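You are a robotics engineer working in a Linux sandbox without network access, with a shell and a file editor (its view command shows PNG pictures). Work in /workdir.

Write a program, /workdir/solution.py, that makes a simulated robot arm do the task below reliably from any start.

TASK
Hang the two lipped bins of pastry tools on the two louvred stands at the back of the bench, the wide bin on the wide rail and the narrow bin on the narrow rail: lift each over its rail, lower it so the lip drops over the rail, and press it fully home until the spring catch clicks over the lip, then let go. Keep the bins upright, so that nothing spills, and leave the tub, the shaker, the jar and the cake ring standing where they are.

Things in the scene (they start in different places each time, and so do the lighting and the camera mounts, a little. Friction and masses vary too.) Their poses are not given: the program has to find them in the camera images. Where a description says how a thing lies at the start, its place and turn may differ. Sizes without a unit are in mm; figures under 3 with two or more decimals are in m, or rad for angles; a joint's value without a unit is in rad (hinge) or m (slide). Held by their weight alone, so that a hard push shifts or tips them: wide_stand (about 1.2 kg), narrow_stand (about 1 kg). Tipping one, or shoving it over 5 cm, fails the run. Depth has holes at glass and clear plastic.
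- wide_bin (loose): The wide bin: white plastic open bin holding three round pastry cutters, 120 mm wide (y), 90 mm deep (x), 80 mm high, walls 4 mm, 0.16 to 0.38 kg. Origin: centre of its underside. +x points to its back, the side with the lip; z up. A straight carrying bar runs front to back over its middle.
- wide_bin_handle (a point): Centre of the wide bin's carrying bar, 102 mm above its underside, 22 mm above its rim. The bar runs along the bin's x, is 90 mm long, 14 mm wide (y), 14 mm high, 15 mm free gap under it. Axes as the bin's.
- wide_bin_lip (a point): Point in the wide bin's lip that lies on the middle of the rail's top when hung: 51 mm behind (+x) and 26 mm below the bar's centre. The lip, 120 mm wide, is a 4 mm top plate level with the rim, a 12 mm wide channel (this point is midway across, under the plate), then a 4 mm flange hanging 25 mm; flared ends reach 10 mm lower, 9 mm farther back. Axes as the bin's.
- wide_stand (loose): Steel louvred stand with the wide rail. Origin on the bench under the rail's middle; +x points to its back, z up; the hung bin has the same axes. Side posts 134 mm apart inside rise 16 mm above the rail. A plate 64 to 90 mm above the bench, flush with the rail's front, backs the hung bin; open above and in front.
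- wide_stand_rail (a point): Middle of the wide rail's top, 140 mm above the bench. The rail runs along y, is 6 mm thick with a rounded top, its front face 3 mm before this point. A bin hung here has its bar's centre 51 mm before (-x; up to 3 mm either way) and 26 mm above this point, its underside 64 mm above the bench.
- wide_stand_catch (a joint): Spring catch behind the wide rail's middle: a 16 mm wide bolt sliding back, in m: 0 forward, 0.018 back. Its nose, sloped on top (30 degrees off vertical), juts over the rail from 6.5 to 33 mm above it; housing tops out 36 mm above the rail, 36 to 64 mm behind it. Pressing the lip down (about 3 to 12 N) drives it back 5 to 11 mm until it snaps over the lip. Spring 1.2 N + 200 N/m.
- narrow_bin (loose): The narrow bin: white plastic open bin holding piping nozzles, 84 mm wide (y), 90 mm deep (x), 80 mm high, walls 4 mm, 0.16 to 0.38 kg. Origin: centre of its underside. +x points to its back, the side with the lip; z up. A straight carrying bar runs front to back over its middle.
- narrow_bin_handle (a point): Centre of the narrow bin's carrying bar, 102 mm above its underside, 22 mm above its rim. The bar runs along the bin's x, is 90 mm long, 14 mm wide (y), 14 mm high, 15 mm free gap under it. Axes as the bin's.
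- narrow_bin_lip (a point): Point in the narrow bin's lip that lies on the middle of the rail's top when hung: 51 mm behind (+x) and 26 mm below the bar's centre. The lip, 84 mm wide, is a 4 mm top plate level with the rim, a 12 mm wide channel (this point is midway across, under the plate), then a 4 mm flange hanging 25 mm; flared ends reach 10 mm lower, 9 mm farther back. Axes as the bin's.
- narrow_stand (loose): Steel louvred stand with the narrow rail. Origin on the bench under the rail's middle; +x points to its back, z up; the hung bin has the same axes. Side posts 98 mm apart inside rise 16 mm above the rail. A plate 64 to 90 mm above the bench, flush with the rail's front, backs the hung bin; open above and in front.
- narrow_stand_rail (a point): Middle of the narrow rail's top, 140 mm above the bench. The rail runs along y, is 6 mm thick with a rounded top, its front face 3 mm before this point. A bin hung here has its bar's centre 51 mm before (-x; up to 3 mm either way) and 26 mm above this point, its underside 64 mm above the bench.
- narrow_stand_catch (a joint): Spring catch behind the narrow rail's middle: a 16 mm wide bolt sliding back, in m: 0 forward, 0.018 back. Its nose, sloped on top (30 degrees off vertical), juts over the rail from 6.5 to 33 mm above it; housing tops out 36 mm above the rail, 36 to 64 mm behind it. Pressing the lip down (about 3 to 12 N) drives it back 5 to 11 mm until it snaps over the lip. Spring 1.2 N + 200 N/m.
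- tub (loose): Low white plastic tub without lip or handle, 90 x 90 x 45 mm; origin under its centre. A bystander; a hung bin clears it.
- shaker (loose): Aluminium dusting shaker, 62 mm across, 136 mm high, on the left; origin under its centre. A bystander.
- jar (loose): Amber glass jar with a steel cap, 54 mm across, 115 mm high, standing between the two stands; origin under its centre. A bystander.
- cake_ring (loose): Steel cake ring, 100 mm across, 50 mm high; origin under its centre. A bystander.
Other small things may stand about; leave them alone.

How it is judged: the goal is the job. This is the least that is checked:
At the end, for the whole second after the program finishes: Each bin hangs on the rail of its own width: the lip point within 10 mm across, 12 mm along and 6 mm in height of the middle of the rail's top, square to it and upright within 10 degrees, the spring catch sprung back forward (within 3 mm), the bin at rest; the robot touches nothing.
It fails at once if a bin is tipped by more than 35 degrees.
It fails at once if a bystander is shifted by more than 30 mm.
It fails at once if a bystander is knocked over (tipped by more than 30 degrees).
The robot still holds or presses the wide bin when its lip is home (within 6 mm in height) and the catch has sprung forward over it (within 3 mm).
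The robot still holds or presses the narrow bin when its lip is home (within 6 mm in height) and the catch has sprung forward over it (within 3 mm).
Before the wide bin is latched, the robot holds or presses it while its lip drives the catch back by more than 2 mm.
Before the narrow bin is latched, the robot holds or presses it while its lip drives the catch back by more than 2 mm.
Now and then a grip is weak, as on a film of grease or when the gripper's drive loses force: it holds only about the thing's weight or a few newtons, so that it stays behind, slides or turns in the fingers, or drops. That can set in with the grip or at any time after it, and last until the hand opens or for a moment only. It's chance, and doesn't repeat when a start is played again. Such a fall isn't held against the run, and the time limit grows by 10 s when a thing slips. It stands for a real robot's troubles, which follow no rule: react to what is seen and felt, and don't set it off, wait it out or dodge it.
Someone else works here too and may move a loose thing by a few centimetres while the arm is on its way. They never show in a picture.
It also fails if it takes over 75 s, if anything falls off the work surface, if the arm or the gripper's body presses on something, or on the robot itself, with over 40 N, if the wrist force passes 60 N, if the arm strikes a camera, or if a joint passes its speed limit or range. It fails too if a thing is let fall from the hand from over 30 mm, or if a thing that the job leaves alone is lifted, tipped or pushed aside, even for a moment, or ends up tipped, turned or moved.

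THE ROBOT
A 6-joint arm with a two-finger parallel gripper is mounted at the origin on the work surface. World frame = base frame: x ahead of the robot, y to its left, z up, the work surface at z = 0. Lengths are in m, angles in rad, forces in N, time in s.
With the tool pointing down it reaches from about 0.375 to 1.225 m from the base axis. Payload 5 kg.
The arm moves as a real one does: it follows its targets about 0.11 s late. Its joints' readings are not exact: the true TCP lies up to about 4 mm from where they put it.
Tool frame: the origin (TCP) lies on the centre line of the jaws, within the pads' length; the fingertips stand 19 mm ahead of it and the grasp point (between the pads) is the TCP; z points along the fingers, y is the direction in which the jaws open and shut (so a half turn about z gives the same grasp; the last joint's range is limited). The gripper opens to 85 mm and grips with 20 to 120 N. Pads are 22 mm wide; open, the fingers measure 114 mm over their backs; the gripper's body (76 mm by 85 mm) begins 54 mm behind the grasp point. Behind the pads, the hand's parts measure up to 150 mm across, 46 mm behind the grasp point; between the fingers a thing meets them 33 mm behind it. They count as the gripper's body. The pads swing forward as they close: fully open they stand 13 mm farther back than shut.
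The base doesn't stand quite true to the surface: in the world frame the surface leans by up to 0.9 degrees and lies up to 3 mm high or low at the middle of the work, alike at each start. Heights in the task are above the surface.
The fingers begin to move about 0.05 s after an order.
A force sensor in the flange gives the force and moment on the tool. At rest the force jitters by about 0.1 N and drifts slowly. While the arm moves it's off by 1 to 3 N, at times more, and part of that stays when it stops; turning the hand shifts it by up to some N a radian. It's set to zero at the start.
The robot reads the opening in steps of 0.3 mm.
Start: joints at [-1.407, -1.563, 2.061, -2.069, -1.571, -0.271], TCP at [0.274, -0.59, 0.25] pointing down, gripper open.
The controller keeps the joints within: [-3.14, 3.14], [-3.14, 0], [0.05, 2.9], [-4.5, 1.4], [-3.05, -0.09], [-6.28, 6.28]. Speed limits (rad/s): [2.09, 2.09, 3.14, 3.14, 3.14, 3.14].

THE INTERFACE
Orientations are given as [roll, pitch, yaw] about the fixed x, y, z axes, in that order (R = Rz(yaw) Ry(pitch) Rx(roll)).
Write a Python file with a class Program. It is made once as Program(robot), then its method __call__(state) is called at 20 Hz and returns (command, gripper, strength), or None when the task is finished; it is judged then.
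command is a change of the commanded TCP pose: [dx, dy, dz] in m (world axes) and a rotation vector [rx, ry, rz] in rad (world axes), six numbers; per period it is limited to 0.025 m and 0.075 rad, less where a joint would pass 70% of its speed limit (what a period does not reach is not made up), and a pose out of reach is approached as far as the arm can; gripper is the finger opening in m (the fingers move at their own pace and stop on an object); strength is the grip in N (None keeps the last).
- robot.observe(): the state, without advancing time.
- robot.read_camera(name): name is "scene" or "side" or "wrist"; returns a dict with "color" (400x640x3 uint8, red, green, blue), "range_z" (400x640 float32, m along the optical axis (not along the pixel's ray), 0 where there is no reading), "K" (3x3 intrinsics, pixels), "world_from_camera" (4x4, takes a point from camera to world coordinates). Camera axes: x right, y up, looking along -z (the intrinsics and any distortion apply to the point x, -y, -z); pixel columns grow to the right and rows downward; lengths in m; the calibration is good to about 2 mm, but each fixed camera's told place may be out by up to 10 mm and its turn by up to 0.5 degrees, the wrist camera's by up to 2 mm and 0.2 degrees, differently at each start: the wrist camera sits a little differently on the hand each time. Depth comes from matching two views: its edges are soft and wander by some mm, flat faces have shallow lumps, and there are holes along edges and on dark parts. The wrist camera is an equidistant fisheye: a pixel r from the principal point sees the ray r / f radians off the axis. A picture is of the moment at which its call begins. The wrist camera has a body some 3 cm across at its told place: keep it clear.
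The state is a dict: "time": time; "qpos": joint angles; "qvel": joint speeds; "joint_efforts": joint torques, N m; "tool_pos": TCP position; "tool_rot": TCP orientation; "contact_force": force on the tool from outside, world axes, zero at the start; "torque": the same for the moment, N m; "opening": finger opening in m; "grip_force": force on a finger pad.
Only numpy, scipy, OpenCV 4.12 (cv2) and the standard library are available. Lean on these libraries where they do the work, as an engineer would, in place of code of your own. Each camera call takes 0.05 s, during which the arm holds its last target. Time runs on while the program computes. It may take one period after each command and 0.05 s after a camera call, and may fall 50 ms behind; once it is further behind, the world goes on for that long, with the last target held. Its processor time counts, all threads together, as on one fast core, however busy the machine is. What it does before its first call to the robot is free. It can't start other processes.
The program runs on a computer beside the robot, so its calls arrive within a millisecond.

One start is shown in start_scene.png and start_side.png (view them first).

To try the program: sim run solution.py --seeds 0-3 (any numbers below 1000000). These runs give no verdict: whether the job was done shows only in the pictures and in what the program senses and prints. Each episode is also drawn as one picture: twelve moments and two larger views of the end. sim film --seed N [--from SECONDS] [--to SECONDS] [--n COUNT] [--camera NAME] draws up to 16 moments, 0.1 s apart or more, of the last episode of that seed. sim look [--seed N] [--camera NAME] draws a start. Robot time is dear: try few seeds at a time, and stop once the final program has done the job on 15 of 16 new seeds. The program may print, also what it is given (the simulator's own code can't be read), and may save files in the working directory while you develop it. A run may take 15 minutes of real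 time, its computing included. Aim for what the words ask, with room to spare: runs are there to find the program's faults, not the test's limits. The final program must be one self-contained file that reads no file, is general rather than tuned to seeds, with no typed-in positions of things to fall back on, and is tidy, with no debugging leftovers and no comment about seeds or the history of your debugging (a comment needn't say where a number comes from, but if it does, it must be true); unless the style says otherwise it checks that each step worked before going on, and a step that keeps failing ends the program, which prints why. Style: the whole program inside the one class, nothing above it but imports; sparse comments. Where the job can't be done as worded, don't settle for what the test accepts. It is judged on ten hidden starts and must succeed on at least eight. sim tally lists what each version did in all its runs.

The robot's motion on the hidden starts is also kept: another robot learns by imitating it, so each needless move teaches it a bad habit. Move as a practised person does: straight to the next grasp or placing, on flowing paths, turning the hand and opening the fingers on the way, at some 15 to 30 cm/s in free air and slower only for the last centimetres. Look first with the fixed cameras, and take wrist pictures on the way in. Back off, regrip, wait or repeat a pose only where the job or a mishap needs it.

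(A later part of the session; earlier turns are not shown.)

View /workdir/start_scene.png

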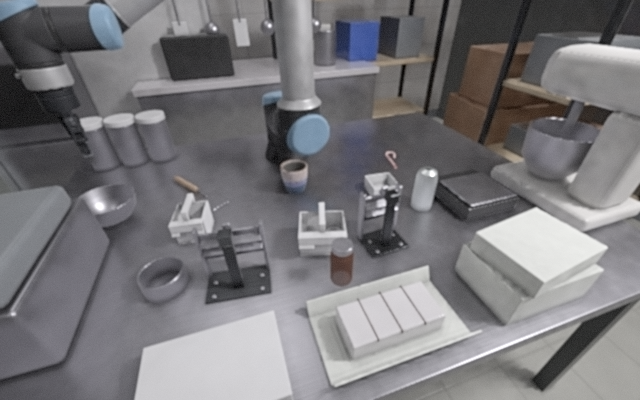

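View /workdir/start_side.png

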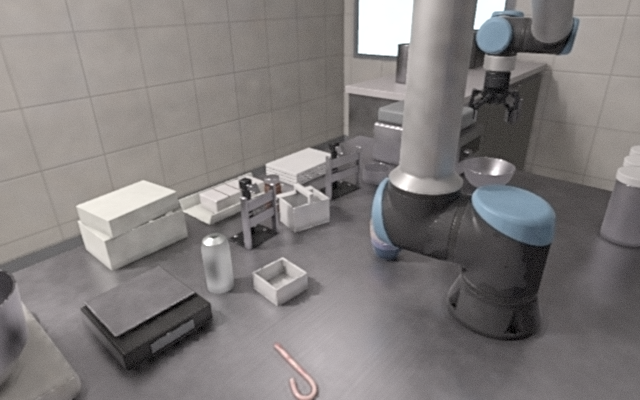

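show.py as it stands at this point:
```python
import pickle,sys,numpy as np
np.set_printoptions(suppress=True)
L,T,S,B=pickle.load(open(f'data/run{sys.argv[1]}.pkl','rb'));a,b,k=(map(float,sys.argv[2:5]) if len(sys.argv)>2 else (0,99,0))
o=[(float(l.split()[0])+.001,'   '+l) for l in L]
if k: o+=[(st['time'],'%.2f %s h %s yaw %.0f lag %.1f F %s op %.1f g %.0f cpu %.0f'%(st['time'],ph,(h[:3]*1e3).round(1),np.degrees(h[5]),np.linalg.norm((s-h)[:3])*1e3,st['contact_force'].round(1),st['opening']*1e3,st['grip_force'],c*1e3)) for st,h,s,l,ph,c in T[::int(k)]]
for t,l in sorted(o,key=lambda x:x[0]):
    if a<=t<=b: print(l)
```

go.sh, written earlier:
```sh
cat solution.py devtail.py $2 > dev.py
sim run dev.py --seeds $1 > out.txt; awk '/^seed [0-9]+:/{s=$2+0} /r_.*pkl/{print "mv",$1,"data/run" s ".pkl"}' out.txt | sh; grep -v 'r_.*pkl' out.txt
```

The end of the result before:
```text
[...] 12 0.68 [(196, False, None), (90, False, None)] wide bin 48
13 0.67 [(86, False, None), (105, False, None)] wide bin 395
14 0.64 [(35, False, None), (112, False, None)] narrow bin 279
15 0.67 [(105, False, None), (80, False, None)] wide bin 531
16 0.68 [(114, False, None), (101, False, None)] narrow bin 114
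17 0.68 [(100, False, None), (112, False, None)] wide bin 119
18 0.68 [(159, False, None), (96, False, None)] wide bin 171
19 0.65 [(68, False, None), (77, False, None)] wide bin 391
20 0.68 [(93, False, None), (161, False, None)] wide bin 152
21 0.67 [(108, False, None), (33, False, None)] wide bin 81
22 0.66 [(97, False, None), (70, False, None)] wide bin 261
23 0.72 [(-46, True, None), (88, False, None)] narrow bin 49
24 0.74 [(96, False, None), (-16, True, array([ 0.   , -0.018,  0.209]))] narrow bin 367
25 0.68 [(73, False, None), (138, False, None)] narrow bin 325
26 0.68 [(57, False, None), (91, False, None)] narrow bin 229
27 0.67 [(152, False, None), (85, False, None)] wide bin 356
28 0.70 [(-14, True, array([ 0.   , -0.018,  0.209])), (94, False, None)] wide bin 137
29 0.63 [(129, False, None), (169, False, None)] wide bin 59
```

```bash
cd /workdir; sh go.sh 1-4
```

```text
seed 1: ran (25.07 s, 0.62 s of it while the program computed)
  peaks (forces smoothed over 0.04 s; joint_speed as a share of its limit): {'wrist_N': 15.47, 'joint_speed': 0.37}
  printed:
    Shifted the narrow stand by 31 mm: a bystander stood where its bin hangs
    10.0 s: the narrow bin left the fingers
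    15.97 catch -0.4 lip [-3.4 0.2 0.0 | 0.3 -4.8 0.5] inhand [-4.3 1.1 -108.3 | 0.3 0.3 0.3]
    23.17 catch -0.5 lip [-3.5 0.0 -0.1 | 0.4 -4.9 0.6] inhand [7.1 1.4 -101.8 | 0.5 -4.8 0.1]
    END 23.8 [True, True]
seed 2: ran (16.68 s, 0.58 s of it while the program computed)
  peaks (forces smoothed over 0.04 s; joint_speed as a share of its limit): {'wrist_N': 17.46, 'joint_speed': 0.39}; upsets: ['wide_bin was moved 19 mm at 1.6 s']
  printed:
    1.8 s: the wide bin moved
    8.18 catch -0.4 lip [-3.3 -0.1 0.1 | 0.1 -4.7 0.2] inhand [6.2 -1.0 -101.0 | 0.2 -4.6 -0.0]
    14.78 catch -0.6 lip [-3.6 -0.5 0.2 | -0.2 -4.4 -0.1] inhand [6.2 -1.1 -100.4 | -0.2 -4.2 -0.1]
    END 15.4 [True, True]
seed 3: ran (16.94 s, 0.59 s of it while the program computed)
  peaks (forces smoothed over 0.04 s; joint_speed as a share of its limit): {'wrist_N': 19.53, 'joint_speed': 0.32}; upsets: ['wide_bin was moved 25 mm at 4.7 s']
  printed:
    8.79 catch -0.9 lip [-3.9 0.1 0.1 | 0.4 -4.2 -0.1] inhand [5.0 0.7 -99.7 | 0.7 -3.4 -0.2]
    15.04 catch -0.9 lip [-3.7 0.2 -0.3 | 0.7 -4.9 0.3] inhand [3.4 1.0 -101.3 | 1.1 -4.4 -0.2]
    END 15.6 [True, True]
seed 4: ran (20.79 s, 0.64 s of it while the program computed)
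  peaks (forces smoothed over 0.04 s; joint_speed as a share of its limit): {'wrist_N': 19.42, 'joint_speed': 0.35}
  printed:
    8.29 catch -0.5 lip [-3.4 -0.1 -0.3 | 0.4 -5.0 0.3] inhand [7.2 -0.1 -101.6 | 0.5 -5.3 -0.2]
    Shifted the wide stand by 19 mm: a bystander stood where its bin hangs
    18.89 catch -0.6 lip [-3.5 0.1 0.0 | 0.1 -5.0 0.2] inhand [4.4 -0.3 -102.1 | 0.1 -5.2 0.2]
    END 19.5 [True, True]
seed 1 drawn, picture: /workdir/pics/film_36_1.png
seed 2 drawn, picture: /workdir/pics/film_36_2.png
seed 3 drawn, picture: /workdir/pics/film_36_3.png
seed 4 drawn, picture: /workdir/pics/film_36_4.png
4 run
```

```bash
cd /workdir; python3 show.py 1 4.6 12.5 2; python3 show.py 2 1 4 2;  python3 show.py 2 6.2 8.4 1
```

View /workdir/pics/film_36_1.png

```text
4.62 _advance_shift_stand_reach_move h [625.7 297.8 238. ] yaw -2 lag 32.5 F [3.7 7.3 0.8] op 56.0 g 0 cpu 0
   4.67 fit4 narrow stand [584.2 337.1 5.8 | 0.0 0.0 -2.2] e0.96 l0.77 u1.00 rel [-45.4 26.3 -231.8 | -0.0 0.0 -0.4]
4.77 _advance_shift_stand_reach_move h [632.1 324.9 234.2] yaw -2 lag 18.1 F [3.3 7.6 0.9] op 56.0 g 0 cpu 0
4.87 _advance_shift_stand_reach_move h [634.1 332.1 226.3] yaw -2 lag 22.7 F [3.6 7.9 1.3] op 56.0 g 0 cpu 0
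4.97 _advance_shift_stand_reach_move h [634.5 334.8 212. ] yaw -2 lag 21.1 F [2.5 5.9 0.4] op 56.0 g 0 cpu 0
5.07 _advance_shift_stand_reach_settle h [634.4 335.2 198. ] yaw -2 lag 18.5 F [2.1 6.5 0.3] op 56.0 g 0 cpu 0
5.17 _advance_shift_stand_reach_settle h [634.3 335.3 185.8] yaw -2 lag 14.2 F [2.6 6.7 0.2] op 56.0 g 0 cpu 0
5.27 _advance_shift_stand_reach_settle h [634.1 335.2 175.9] yaw -2 lag 7.0 F [ 3.1  7.4 -1.2] op 56.0 g 0 cpu 0
5.37 _advance_shift_stand_grip h [634.  335.2 170.5] yaw -2 lag 1.7 F [ 2.8  6.9 -0.1] op 56.0 g 0 cpu 0
5.47 _advance_shift_stand_grip h [634.1 335.2 168.9] yaw -2 lag 0.2 F [2.6 7.  0.3] op 42.7 g 0 cpu 0
5.57 _advance_shift_stand_grip h [634.2 335.1 168.8] yaw -2 lag 0.1 F [5.1 3.  3.8] op 27.7 g 6 cpu 0
5.67 _advance_shift_stand_rise_move h [634.4 335.3 169.1] yaw -2 lag 0.4 F [3.  6.6 3.2] op 26.4 g 110 cpu 1
5.77 _advance_shift_stand_rise_move h [634.4 335.3 169.1] yaw -2 lag 0.6 F [3.6 7.2 1.6] op 26.4 g 110 cpu 0
5.87 _advance_shift_stand_move h [634.2 335.2 169.2] yaw -2 lag 2.2 F [ 3.9  7.5 -4.1] op 26.4 g 109 cpu 0
5.97 _advance_shift_stand_move h [633.7 334.8 169.7] yaw -2 lag 3.5 F [  1.5   7.5 -10.2] op 26.4 g 109 cpu 0
6.07 _advance_shift_stand_move h [633.8 333.8 171. ] yaw -0 lag 4.7 F [ 3.1  7.5 -8.9] op 26.4 g 109 cpu 0
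6.17 _advance_shift_stand_move h [634.3 331.2 171.7] yaw 4 lag 5.6 F [  2.7   7.9 -10. ] op 26.4 g 109 cpu 0
6.27 _advance_shift_stand_move h [635.  327.8 171.8] yaw 9 lag 4.8 F [ 2.   8.9 -9.1] op 26.4 g 109 cpu 0
6.37 _advance_shift_stand_settle h [635.6 324.7 171.4] yaw 14 lag 2.9 F [  1.6   8.9 -10.6] op 26.4 g 109 cpu 0
6.47 _advance_shift_stand_settle h [636.  322.8 170.2] yaw 17 lag 1.5 F [  2.2   9.3 -10.2] op 26.4 g 109 cpu 0
6.57 _advance_shift_stand_release h [636.3 322.3 169.1] yaw 18 lag 0.5 F [1.4 9.5 0.9] op 26.4 g 110 cpu 0
6.67 _advance_shift_stand_rise_move h [636.6 322.2 168.8] yaw 18 lag 0.3 F [2.  9.5 0.8] op 39.7 g 0 cpu 0
6.77 _advance_shift_stand_rise_move h [636.6 322.2 168.9] yaw 18 lag 5.6 F [2.2 9.5 0.1] op 48.4 g 0 cpu 0
6.87 _advance_shift_stand_rise_move h [636.5 322.2 171.6] yaw 18 lag 17.5 F [ 2.6 10.1 -1.7] op 48.4 g 0 cpu 0
6.97 _advance_shift_stand_settle h [636.4 322.1 181.4] yaw 18 lag 26.2 F [ 1.  10.  -0.7] op 48.4 g 0 cpu 0
7.07 _advance_hang_pick_reach_travel h [636.6 322.2 197.7] yaw 18 lag 22.3 F [ 2.5  8.7 -0.4] op 48.4 g 0 cpu 40
   7.07 fit4 narrow stand [589.2 306.9 5.7 | 0.0 0.0 17.8] e0.86 l0.34 u0.25 rel [-49.7 -0.0 -192.0 | -0.0 -0.0 -0.0]
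   7.07 search narrow stand 0.29 [593.1 310.9 0.0 | 0.0 0.0 12.0]
7.22 _advance_hang_pick_reach_travel h [636.6 322.3 215.6] yaw 18 lag 11.9 F [ 2.6  9.9 -0.9] op 44.3 g 0 cpu 0
7.32 _advance_hang_pick_reach_travel h [632.8 321.9 222.2] yaw 17 lag 23.6 F [3.5 8.5 0.5] op 44.1 g 0 cpu 0
7.42 _advance_hang_pick_reach_travel h [619.6 320.5 225.3] yaw 15 lag 36.4 F [ 4.1  8.8 -0.2] op 44.1 g 0 cpu 3
7.52 _advance_hang_pick_reach_travel h [597.2 318.4 226.2] yaw 12 lag 40.7 F [2.7 8.5 0.8] op 44.1 g 0 cpu 2
   7.57 fit4 narrow bin [392.8 313.4 13.5 | 0.0 0.0 -8.3] e0.82 l0.10 u0.00 rel [-189.4 28.8 -212.5 | -0.0 0.0 -18.1]
   7.57 search narrow bin 0.08 [382.2 314.2 0.0 | 0.0 0.0 -6.0]
7.67 _advance_hang_pick_reach_travel h [562.6 315.1 224.8] yaw 7 lag 32.7 F [ 3.   5.9 -0.1] op 44.1 g 0 cpu 2
7.77 _advance_hang_pick_reach_travel h [543.3 313.2 222. ] yaw 4 lag 40.0 F [3.9 6.2 2.1] op 44.1 g 0 cpu 0
7.87 _advance_hang_pick_reach_travel h [518.8 310.8 215.5] yaw -0 lag 41.3 F [ 2.2  7.7 -0.2] op 44.1 g 0 cpu 0
7.97 _advance_hang_pick_reach_travel h [493.3 308.3 207.9] yaw -4 lag 41.2 F [4.5 7.8 0.2] op 44.1 g 0 cpu 34
   7.97 fit4 narrow bin [375.6 311.6 6.4 | 0.0 0.0 -17.7] e0.95 l0.71 u0.47 rel [-117.6 -5.1 -201.5 | 0.0 -0.0 -13.6]
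8.12 _advance_hang_pick_reach_travel h [463.7 305.5 200.5] yaw -9 lag 37.0 F [5.1 6.9 1. ] op 44.1 g 0 cpu 2
8.22 _advance_hang_pick_reach_travel h [441.4 304.4 194.6] yaw -12 lag 40.1 F [ 4.1  6.8 -1.6] op 44.1 g 0 cpu 1
8.32 _advance_hang_pick_reach_move h [416.6 305.6 187.3] yaw -14 lag 34.8 F [ 1.7  4.8 -0.1] op 44.1 g 0 cpu 0
   8.37 fit4 narrow bin [375.7 310.8 5.6 | 0.0 0.0 -17.6] e0.96 l0.90 u1.00 rel [-29.0 -4.0 -178.1 | 0.0 -0.0 -2.2]
8.47 _advance_hang_pick_reach_move h [388.1 309.4 177.8] yaw -17 lag 17.5 F [ 2.6  5.1 -0.3] op 44.1 g 0 cpu 0
8.57 _advance_hang_pick_reach_move h [380.2 310.9 170.6] yaw -17 lag 20.5 F [2.2 5.5 0.6] op 44.1 g 0 cpu 0
8.67 _advance_hang_pick_reach_move h [376.7 311.3 158.1] yaw -18 lag 19.2 F [ 1.8  5.7 -0.1] op 44.1 g 0 cpu 0
8.77 _advance_hang_pick_reach_move h [375.9 311.  145.4] yaw -18 lag 17.7 F [3.6 4.9 0.2] op 44.1 g 0 cpu 28
   8.77 fit4 narrow bin [375.9 310.6 5.1 | 0.0 0.0 -17.8] e0.97 l0.86 u1.00 rel [0.1 -0.4 -140.2 | -0.0 0.0 -0.1]
8.92 _advance_hang_pick_reach_settle h [375.8 310.9 132.2] yaw -18 lag 16.1 F [1.7 5.5 0.6] op 44.1 g 0 cpu 0
9.02 _advance_hang_pick_reach_settle h [375.9 310.9 122.1] yaw -18 lag 14.1 F [ 2.8  4.4 -0.7] op 44.1 g 0 cpu 1
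9.12 _advance_hang_pick_reach_settle h [375.8 310.7 112.5] yaw -18 lag 7.2 F [2.6 4.8 0.1] op 44.1 g 0 cpu 0
9.22 _advance_hang_pick_grip h [375.7 310.5 107.1] yaw -18 lag 2.0 F [3.2 5.2 0.4] op 44.1 g 0 cpu 0
9.32 _advance_hang_pick_grip h [375.7 310.5 105.4] yaw -18 lag 0.3 F [ 2.7  5.6 -0.2] op 30.7 g 0 cpu 0
9.42 _advance_hang_pick_grip h [375.8 310.6 105.2] yaw -18 lag 0.0 F [2.8 5.5 0.3] op 15.8 g 0 cpu 0
9.52 _advance_hang_carry_rise_move h [376.1 310.7 105.3] yaw -18 lag 0.3 F [2.6 5.2 3.7] op 12.0 g 107 cpu 0
9.62 _advance_hang_carry_rise_move h [375.9 310.6 105.4] yaw -18 lag 5.5 F [ 2.9  5.4 -2.5] op 12.0 g 107 cpu 0
9.72 _advance_hang_carry_rise_move h [375.5 310.4 107.9] yaw -18 lag 17.6 F [ 3.1  4.9 -3.8] op 13.3 g 46 cpu 0
9.82 _advance_hang_carry_travel h [375.5 310.4 117.8] yaw -18 lag 26.6 F [ 4.   4.4 -1.7] op 13.6 g 13 cpu 3
9.92 _advance_hang_carry_travel h [375.8 310.5 134.3] yaw -18 lag 29.7 F [ 2.5  5.3 -1.1] op 12.0 g 0 cpu 3
10.02 _recover_release h [376.3 310.6 152.8] yaw -18 lag 7.4 F [3.1 5.9 1.9] op 0.0 g 0 cpu 0
10.12 _recover_release h [376.5 310.8 159.7] yaw -18 lag 0.8 F [3.1 4.8 0.2] op 13.3 g 0 cpu 0
10.22 _recover_rise_move h [376.  310.6 160.2] yaw -18 lag 2.0 F [ 3.6  5.  -0.6] op 28.3 g 0 cpu 1
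10.32 _recover_rise_move h [375.8 310.5 161.1] yaw -18 lag 11.0 F [ 3.7  4.5 -1.1] op 43.0 g 0 cpu 0
10.42 _recover_settle h [375.6 310.5 167. ] yaw -18 lag 21.2 F [ 2.7  5.2 -2.2] op 44.1 g 0 cpu 1
10.52 _recover_settle h [375.8 310.5 179.8] yaw -18 lag 18.4 F [ 3.5  3.6 -1. ] op 44.1 g 0 cpu 1
   10.57 fit4 narrow bin [374.6 311.3 5.4 | 0.0 0.0 -17.8] e0.98 l0.95 u1.00 rel [-1.5 0.3 -181.4 | 0.0 -0.0 -0.0]
10.67 _advance_hang_pick_reach_move h [376.2 310.7 196. ] yaw -18 lag 2.2 F [2.6 5.2 0.6] op 44.1 g 0 cpu 0
10.77 _advance_hang_pick_reach_move h [376.1 310.7 198.3] yaw -18 lag 10.1 F [3.1 4.8 0.6] op 44.1 g 0 cpu 0
10.87 _advance_hang_pick_reach_move h [376.1 310.8 193.2] yaw -18 lag 22.9 F [1.8 5.3 1.8] op 44.1 g 0 cpu 0
10.97 _advance_hang_pick_reach_move h [375.8 311.  179.6] yaw -18 lag 26.7 F [3.  5.5 2.6] op 44.1 g 0 cpu 26
   10.97 fit4 narrow bin [374.7 311.6 5.3 | 0.0 0.0 -17.8] e0.98 l0.95 u1.00 rel [-1.3 0.1 -174.3 | -0.0 0.0 -0.1]
11.12 _advance_hang_pick_reach_move h [375.  311.1 159.6] yaw -18 lag 20.2 F [3.3 4.9 1.4] op 44.1 g 0 cpu 0
11.22 _advance_hang_pick_reach_move h [374.8 311.3 146.5] yaw -18 lag 19.1 F [3.  5.8 0.8] op 44.1 g 0 cpu 1
11.32 _advance_hang_pick_reach_settle h [374.7 311.4 134. ] yaw -18 lag 18.0 F [2.9 7.3 0.9] op 44.1 g 0 cpu 0
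11.42 _advance_hang_pick_reach_settle h [374.7 311.5 122.2] yaw -18 lag 14.1 F [ 3.5  5.4 -1. ] op 44.1 g 0 cpu 0
11.52 _advance_hang_pick_reach_settle h [374.7 311.5 112.5] yaw -18 lag 7.0 F [ 3.3  4.3 -0.5] op 44.1 g 0 cpu 1
11.62 _advance_hang_pick_grip h [374.6 311.5 107.2] yaw -18 lag 1.9 F [ 2.1  5.  -0.6] op 44.1 g 0 cpu 0
11.72 _advance_hang_pick_grip h [374.6 311.6 105.6] yaw -18 lag 0.3 F [3.  4.5 0. ] op 30.7 g 0 cpu 0
11.82 _advance_hang_pick_grip h [374.7 311.6 105.3] yaw -18 lag 0.0 F [ 2.9  4.8 -0.1] op 15.8 g 0 cpu 1
11.92 _advance_hang_carry_rise_move h [374.9 311.7 105.5] yaw -18 lag 0.3 F [2.1 5.  2.7] op 12.0 g 107 cpu 0
12.02 _advance_hang_carry_rise_move h [374.7 311.6 105.6] yaw -18 lag 5.5 F [ 3.4  4.6 -3. ] op 12.0 g 107 cpu 0
12.12 _advance_hang_carry_rise_move h [374.4 311.5 108.1] yaw -18 lag 17.6 F [ 3.2  5.4 -4.5] op 12.8 g 61 cpu 0
12.22 _advance_hang_carry_travel h [374.3 311.4 117.9] yaw -18 lag 26.7 F [ 3.6  5.3 -3.4] op 13.3 g 44 cpu 4
12.32 _advance_hang_carry_travel h [374.6 311.5 134.4] yaw -18 lag 29.8 F [ 3.1  4.5 -4.3] op 13.3 g 44 cpu 2
12.42 _advance_hang_carry_travel h [375.  311.5 153.3] yaw -18 lag 34.3 F [ 2.2  4.3 -2. ] op 13.3 g 44 cpu 1
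   12.47 fit6 narrow bin [375.6 312.1 63.4 | -0.0 0.3 -17.4] e0.98 l0.82 u0.42 rel [-0.0 0.8 -100.1 | 0.0 0.3 0.2]
   12.47 fit4 narrow stand [589.1 306.9 5.8 | 0.0 0.0 17.8] e0.00 l0.00 u0.00 rel [205.1 60.4 -157.6 | 0.0 -0.0 35.4]
   12.47 search narrow stand 0.21 [517.1 334.9 0.0 | 0.0 0.0 30.0]
   1.03 fit4 wide bin [309.6 -373.1 4.9 | 0.0 0.0 -31.1] e0.94 l0.74 u0.08 rel [-149.9 120.5 -235.8 | -0.1 0.6 29.9]
   1.03 search wide bin 0.33 [311.9 -373.3 0.0 | 0.0 0.0 -30.0]
   1.03 fit4 wide bin [311.3 -370.2 4.9 | 0.0 0.0 -31.1] e0.96 l0.74 u0.09 rel [-151.7 123.3 -235.8 | -0.1 0.6 29.9]
1.13 _advance_hang_pick_reach_travel h [ 277.1 -542.3  236.3] yaw -58 lag 32.4 F [ 0.  -1.8  1. ] op 44.1 g 0 cpu 0
1.23 _advance_hang_pick_reach_travel h [ 279.7 -523.9  231.3] yaw -55 lag 40.0 F [-1. -2.  1.] op 44.1 g 0 cpu 1
1.33 _advance_hang_pick_reach_travel h [ 282.8 -499.9  223.1] yaw -52 lag 41.2 F [ 0.5 -1.7 -2.2] op 44.1 g 0 cpu 1
   1.43 fit4 wide bin [310.9 -370.0 4.4 | 0.0 0.0 -31.4] e0.97 l0.83 u0.61 rel [-61.8 87.8 -210.7 | -0.2 0.3 16.4]
1.43 _advance_hang_pick_reach_travel h [ 286.1 -474.7  214.9] yaw -48 lag 41.2 F [ 1.  -0.5 -2.1] op 44.1 g 0 cpu 27
1.58 _advance_hang_pick_reach_travel h [ 290.  -445.7  206. ] yaw -43 lag 37.2 F [-0.3  0.4  0.9] op 44.1 g 0 cpu 0
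1.68 _advance_hang_pick_reach_move h [ 293.9 -424.3  197.8] yaw -40 lag 39.3 F [-0.1 -0.2 -0.8] op 44.1 g 0 cpu 0
1.78 _advance_hang_pick_reach_move h [ 299.9 -401.3  188.3] yaw -36 lag 33.0 F [ 0.4  2.  -0.8] op 44.1 g 0 cpu 0
   1.83 fit4 wide bin [327.3 -378.8 3.7 | 0.0 0.0 -31.5] e0.99 l0.98 u0.94 rel [12.5 23.8 -179.7 | -0.0 0.1 3.3]
1.93 _recover_rise_move h [ 307.5 -378.5  174.5] yaw -33 lag 16.2 F [ 1.2  6.2 -3.5] op 44.1 g 0 cpu 0
2.03 _recover_rise_move h [ 304.9 -386.1  180. ] yaw -34 lag 10.5 F [-0.1  0.3  0.4] op 52.0 g 0 cpu 0
2.13 _recover_settle h [ 303.5 -390.4  185.8] yaw -35 lag 17.5 F [ 0.1  1.4 -1.5] op 52.0 g 0 cpu 0
2.23 _recover_settle h [ 303.2 -390.9  195.8] yaw -35 lag 21.7 F [-0.1  2.  -1.9] op 52.0 g 0 cpu 0
   2.33 fit4 wide bin [327.2 -378.7 3.8 | 0.0 0.0 -31.5] e0.93 l0.99 u1.00 rel [12.3 23.8 -206.2 | -0.0 0.1 3.3]
2.33 _advance_hang_pick_reach_travel h [ 303.3 -391.2  210. ] yaw -35 lag 12.5 F [0.6 1.6 0.1] op 52.0 g 0 cpu 26
2.48 _advance_hang_pick_reach_travel h [ 303.5 -391.4  221. ] yaw -35 lag 5.7 F [-0.1  1.1 -0.1] op 46.2 g 0 cpu 0
2.58 _advance_hang_pick_reach_travel h [ 305.2 -390.6  219.4] yaw -35 lag 22.8 F [-0.8  0.9  1.6] op 44.1 g 0 cpu 0
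2.68 _advance_hang_pick_reach_move h [ 310.8 -387.8  208.2] yaw -34 lag 31.7 F [-1.6  0.9  1.1] op 44.1 g 0 cpu 0
   2.73 fit4 wide bin [327.1 -379.1 3.6 | 0.0 0.0 -32.1] e0.92 l0.98 u1.00 rel [6.3 12.2 -196.0 | 0.0 0.1 1.2]
2.83 _advance_hang_pick_reach_move h [ 321.3 -381.6  184. ] yaw -32 lag 22.0 F [-0.8  2.5 -1. ] op 44.1 g 0 cpu 0
2.93 _advance_hang_pick_reach_move h [ 325.2 -380.   171.2] yaw -32 lag 23.1 F [0.2 2.4 0.2] op 44.1 g 0 cpu 0
3.03 _advance_hang_pick_reach_move h [ 326.8 -379.2  156.2] yaw -32 lag 19.4 F [0.8 1.  0.6] op 44.1 g 0 cpu 0
   3.13 fit4 wide bin [327.1 -379.4 3.5 | 0.0 0.0 -31.7] e0.91 l0.91 u1.00 rel [0.3 -0.3 -139.7 | -0.0 -0.0 0.2]
3.13 _advance_hang_pick_reach_move h [ 327.  -379.   143.2] yaw -32 lag 17.6 F [0.6 1.4 0.6] op 44.1 g 0 cpu 25
3.28 _advance_hang_pick_reach_settle h [ 327.1 -379.1  130.1] yaw -32 lag 16.0 F [0.7 1.1 0.5] op 44.1 g 0 cpu 0
3.38 _advance_hang_pick_reach_settle h [ 327.1 -379.3  120.1] yaw -32 lag 13.9 F [0.1 1.  0.8] op 44.1 g 0 cpu 0
3.48 _advance_hang_pick_reach_settle h [ 327.1 -379.2  110.6] yaw -32 lag 7.0 F [ 0.1  1.7 -0.1] op 44.1 g 0 cpu 0
3.58 _advance_hang_pick_grip h [ 327.1 -379.2  105.3] yaw -32 lag 1.9 F [0.4 1.1 0. ] op 44.1 g 0 cpu 0
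3.68 _advance_hang_pick_grip h [ 327.1 -379.2  103.7] yaw -32 lag 0.3 F [0.1 0.6 0.6] op 30.7 g 0 cpu 0
3.78 _advance_hang_pick_grip h [ 327.1 -379.3  103.5] yaw -32 lag 0.0 F [0.1 1.3 0.4] op 15.8 g 0 cpu 0
3.88 _advance_hang_carry_rise_move h [ 327.2 -379.6  103.7] yaw -32 lag 0.3 F [-0.1  1.9  4.6] op 12.2 g 107 cpu 0
3.98 _advance_hang_carry_rise_move h [ 327.2 -379.4  103.8] yaw -32 lag 5.4 F [ 0.4  1.5 -2.4] op 12.2 g 107 cpu 0
6.23 _advance_hang_carry_move h [ 577.5 -156.4  234.5] yaw 9 lag 21.5 F [-1.9  2.5 -2.9] op 12.2 g 107 cpu 0
6.28 _advance_hang_press_move h [ 584.3 -155.5  234.6] yaw 9 lag 19.2 F [-1.2  2.3 -2.8] op 12.2 g 107 cpu 0
6.33 _advance_hang_press_move h [ 591.2 -154.6  234.3] yaw 9 lag 15.4 F [-0.   3.4 -2.6] op 12.2 g 107 cpu 0
6.38 _advance_hang_press_move h [ 597.1 -153.7  233.2] yaw 9 lag 12.5 F [-0.2  3.3 -2.7] op 12.2 g 107 cpu 0
6.43 _advance_hang_press_move h [ 601.3 -153.   231.2] yaw 9 lag 11.2 F [ 0.7  2.9 -2.1] op 12.2 g 107 cpu 0
6.48 _advance_hang_press_move h [ 603.9 -152.5  228.2] yaw 9 lag 10.5 F [ 0.3  3.6 -1.7] op 12.2 g 107 cpu 0
6.53 _advance_hang_press_move h [ 605.2 -152.2  224.9] yaw 9 lag 9.7 F [ 1.5  2.4 -2.4] op 12.2 g 107 cpu 0
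   6.58 fit6 wide bin [605.9 -152.9 121.2 | -0.0 -0.1 9.0] e0.98 l0.83 u0.42 rel [0.0 -0.9 -100.2 | -0.0 -0.0 0.1]
   6.58 fit4 wide stand [656.4 -145.4 1.4 | 0.0 0.0 9.1] e0.95 l0.21 u0.94 rel [50.9 -1.3 -220.0 | 0.0 0.0 0.2]
   6.58 search wide stand 0.35 [660.2 -145.2 0.0 | 0.0 0.0 12.0]
   6.58 fit4 wide stand [656.4 -145.5 1.4 | 0.0 0.0 9.2] e0.95 l0.21 u0.94 rel [50.9 -1.4 -220.0 | 0.0 0.0 0.2]
   6.58 fit3 wide stand [656.2 -145.2 1.4 | 0.0 0.0 8.7] e0.95 l0.21 u0.94 rel [50.8 -1.1 -220.1 | 0.0 0.0 -0.2]
   6.58 catch -0.3 lip [0.0 0.3 55.8 | -0.0 -0.1 0.3] inhand [0.0 -0.9 -100.2 | -0.0 -0.0 0.1]
6.58 _advance_hang_press_move h [ 605.7 -152.   221.4] yaw 9 lag 8.9 F [ 0.2  2.5 -3.2] op 12.2 g 107 cpu 66
6.68 _advance_hang_press_move h [ 605.9 -151.9  216.2] yaw 9 lag 6.5 F [-0.9  3.2 -3.3] op 12.2 g 107 cpu 0
6.73 _advance_hang_press_move h [ 606.  -151.9  214.4] yaw 9 lag 7.4 F [ 0.3  3.  -2.4] op 12.2 g 107 cpu 0
6.78 _advance_hang_press_move h [ 606.1 -151.9  212.2] yaw 9 lag 7.9 F [ 0.   2.6 -2.5] op 12.2 g 107 cpu 0
6.83 _advance_hang_press_move h [ 606.1 -151.9  209.6] yaw 9 lag 8.2 F [-1.4  2.7 -0.4] op 12.2 g 107 cpu 0
6.88 _advance_hang_press_move h [ 606.1 -152.   207. ] yaw 9 lag 8.3 F [-1.5  2.5  0.1] op 12.2 g 107 cpu 0
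6.93 _advance_hang_press_move h [ 606.1 -152.   204.2] yaw 9 lag 8.3 F [-2.3  2.5  0.4] op 12.2 g 107 cpu 0
   6.98 fit6 wide bin [606.7 -152.6 101.1 | -0.1 -0.4 8.8] e0.97 l0.83 u0.39 rel [0.5 -0.7 -100.4 | -0.0 -0.3 -0.1]
   6.98 fit4 wide stand [656.6 -145.6 1.4 | 0.0 0.0 9.3] e0.94 l0.28 u0.94 rel [50.8 -1.4 -200.2 | 0.0 0.1 0.4]
   6.98 search wide stand 0.37 [660.2 -145.2 0.0 | 0.0 0.0 12.0]
   6.98 fit4 wide stand [656.7 -145.8 1.4 | 0.0 0.0 9.6] e0.94 l0.30 u0.94 rel [50.8 -1.7 -200.2 | 0.0 0.1 0.7]
   6.98 fit3 wide stand [656.6 -145.0 1.4 | 0.0 0.0 8.7] e0.92 l0.28 u0.94 rel [50.9 -0.9 -200.2 | 0.0 0.1 -0.2]
   6.98 catch 4.6 lip [-0.0 0.3 36.0 | -0.1 -0.4 0.1] inhand [0.5 -0.7 -100.4 | -0.0 -0.3 -0.1]
6.98 _advance_hang_press_move h [ 606.  -152.   201.5] yaw 9 lag 8.3 F [-2.4  2.2  0.5] op 12.2 g 107 cpu 75
7.08 _advance_hang_press_move h [ 605.9 -151.9  197. ] yaw 9 lag 6.5 F [-4.1  2.9  1.3] op 12.2 g 108 cpu 0
7.13 _advance_hang_press_move h [ 606.  -152.   195.2] yaw 9 lag 7.5 F [-3.1  2.2 -1.2] op 12.2 g 107 cpu 0
7.18 _advance_hang_press_move h [ 606.  -152.   192.9] yaw 9 lag 7.9 F [-3.3  2.4 -1. ] op 12.2 g 107 cpu 0
7.23 _advance_hang_press_move h [ 605.9 -151.9  190.3] yaw 9 lag 8.1 F [-3.1  2.2 -1.2] op 12.2 g 107 cpu 1
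7.28 _advance_hang_press_move h [ 605.9 -151.9  187.6] yaw 9 lag 8.2 F [-3.1  2.1 -1. ] op 12.2 g 107 cpu 0
7.33 _advance_hang_press_move h [ 606.  -151.9  184.9] yaw 9 lag 8.2 F [-1.2  3.4 -1.1] op 12.2 g 108 cpu 0
7.38 _advance_hang_press h [ 606.2 -152.   182.4] yaw 9 lag 8.1 F [ 0.9  3.3 -1. ] op 12.2 g 107 cpu 0
7.43 _advance_hang_press h [ 606.2 -152.   179.7] yaw 9 lag 7.7 F [ 0.6  2.4 -0.7] op 12.2 g 107 cpu 0
7.48 _advance_hang_press h [ 606.2 -152.   177. ] yaw 9 lag 6.8 F [ 0.9  3.  -1.4] op 12.2 g 107 cpu 0
7.53 _advance_hang_press h [ 606.2 -152.   174.6] yaw 9 lag 5.7 F [ 1.4  2.6 -0.8] op 12.2 g 107 cpu 0
7.58 _advance_hang_press h [ 606.2 -152.   172.4] yaw 9 lag 4.5 F [ 1.7  3.  -0.6] op 12.2 g 107 cpu 1
7.63 _advance_hang_press h [ 606.2 -152.   170.6] yaw 9 lag 3.6 F [ 1.5  2.9 -1.4] op 12.2 g 107 cpu 0
7.68 _advance_hang_press h [ 606.2 -152.   169.2] yaw 9 lag 3.0 F [ 1.5  2.3 -1.1] op 12.2 g 107 cpu 0
7.73 _advance_hang_press h [ 606.3 -152.   168.1] yaw 9 lag 2.7 F [ 1.3  3.  -1.5] op 12.2 g 107 cpu 1
7.78 _advance_hang_press h [ 606.2 -152.   167.2] yaw 9 lag 2.5 F [ 0.1  3.2 -2.4] op 12.2 g 107 cpu 0
7.83 _advance_hang_press h [ 606.2 -151.9  166.3] yaw 9 lag 2.4 F [ 1.2  2.4 -2.2] op 12.2 g 107 cpu 1
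7.88 _advance_hang_press h [ 606.2 -151.9  165.5] yaw 9 lag 2.4 F [-2.   2.2  1.1] op 12.2 g 108 cpu 0
7.93 _advance_hang_press h [ 606.3 -152.   164.8] yaw 9 lag 2.5 F [-3.   2.7  6.4] op 12.2 g 108 cpu 0
   7.98 fit6 wide bin [609.3 -152.5 64.0 | 0.0 -1.6 9.1] e0.86 l0.82 u0.41 rel [2.5 -0.7 -100.3 | 0.1 -1.5 0.2]
   7.98 fit4 wide stand [660.1 -144.8 1.2 | 0.0 0.0 8.3] e0.98 l0.43 u1.00 rel [53.8 -0.9 -163.2 | 0.1 0.1 -0.6]
   7.98 catch -0.5 lip [-2.5 0.3 0.2 | 0.0 -1.6 0.9] inhand [2.5 -0.7 -100.3 | 0.1 -1.5 0.2]
7.98 _advance_hang_release h [ 606.5 -152.1  164.3] yaw 9 lag 2.0 F [-3.8  3.4 10.7] op 12.2 g 109 cpu 46
8.08 _advance_hang_release h [ 606.8 -152.4  163.6] yaw 9 lag 1.5 F [-5.5  4.1 16.9] op 12.2 g 110 cpu 0
8.13 _advance_hang_release h [ 606.7 -152.3  163.1] yaw 9 lag 1.0 F [-0.7  3.   0.5] op 18.0 g 0 cpu 0
   8.18 fit6 wide bin [612.7 -152.1 61.5 | 0.1 -4.7 8.9] e0.86 l0.84 u0.48 rel [6.2 -1.0 -101.0 | 0.2 -4.6 -0.0]
   8.18 fit4 wide stand [660.2 -144.8 1.3 | 0.0 0.0 8.7] e0.99 l0.43 u1.00 rel [54.1 -1.1 -161.4 | 0.0 0.1 -0.2]
   8.18 catch -0.4 lip [-3.3 -0.1 0.1 | 0.1 -4.7 0.2] inhand [6.2 -1.0 -101.0 | 0.2 -4.6 -0.0]
8.18 _advance_hang_rise_move h [ 606.3 -152.1  162.5] yaw 9 lag 0.2 F [-0.6  2.3  0.4] op 25.6 g 0 cpu 36
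8.28 _advance_hang_rise_move h [ 606.2 -152.   162.3] yaw 9 lag 2.0 F [-0.4  3.   0.3] op 40.3 g 0 cpu 1
8.33 _advance_hang_rise_move h [ 606.2 -152.   162.5] yaw 9 lag 5.6 F [-0.7  2.7 -0.3] op 43.8 g 0 cpu 0
8.38 _advance_hang_rise_move h [ 606.1 -152.   163.2] yaw 9 lag 11.1 F [-0.7  2.7 -0.4] op 44.1 g 0 cpu 0
```

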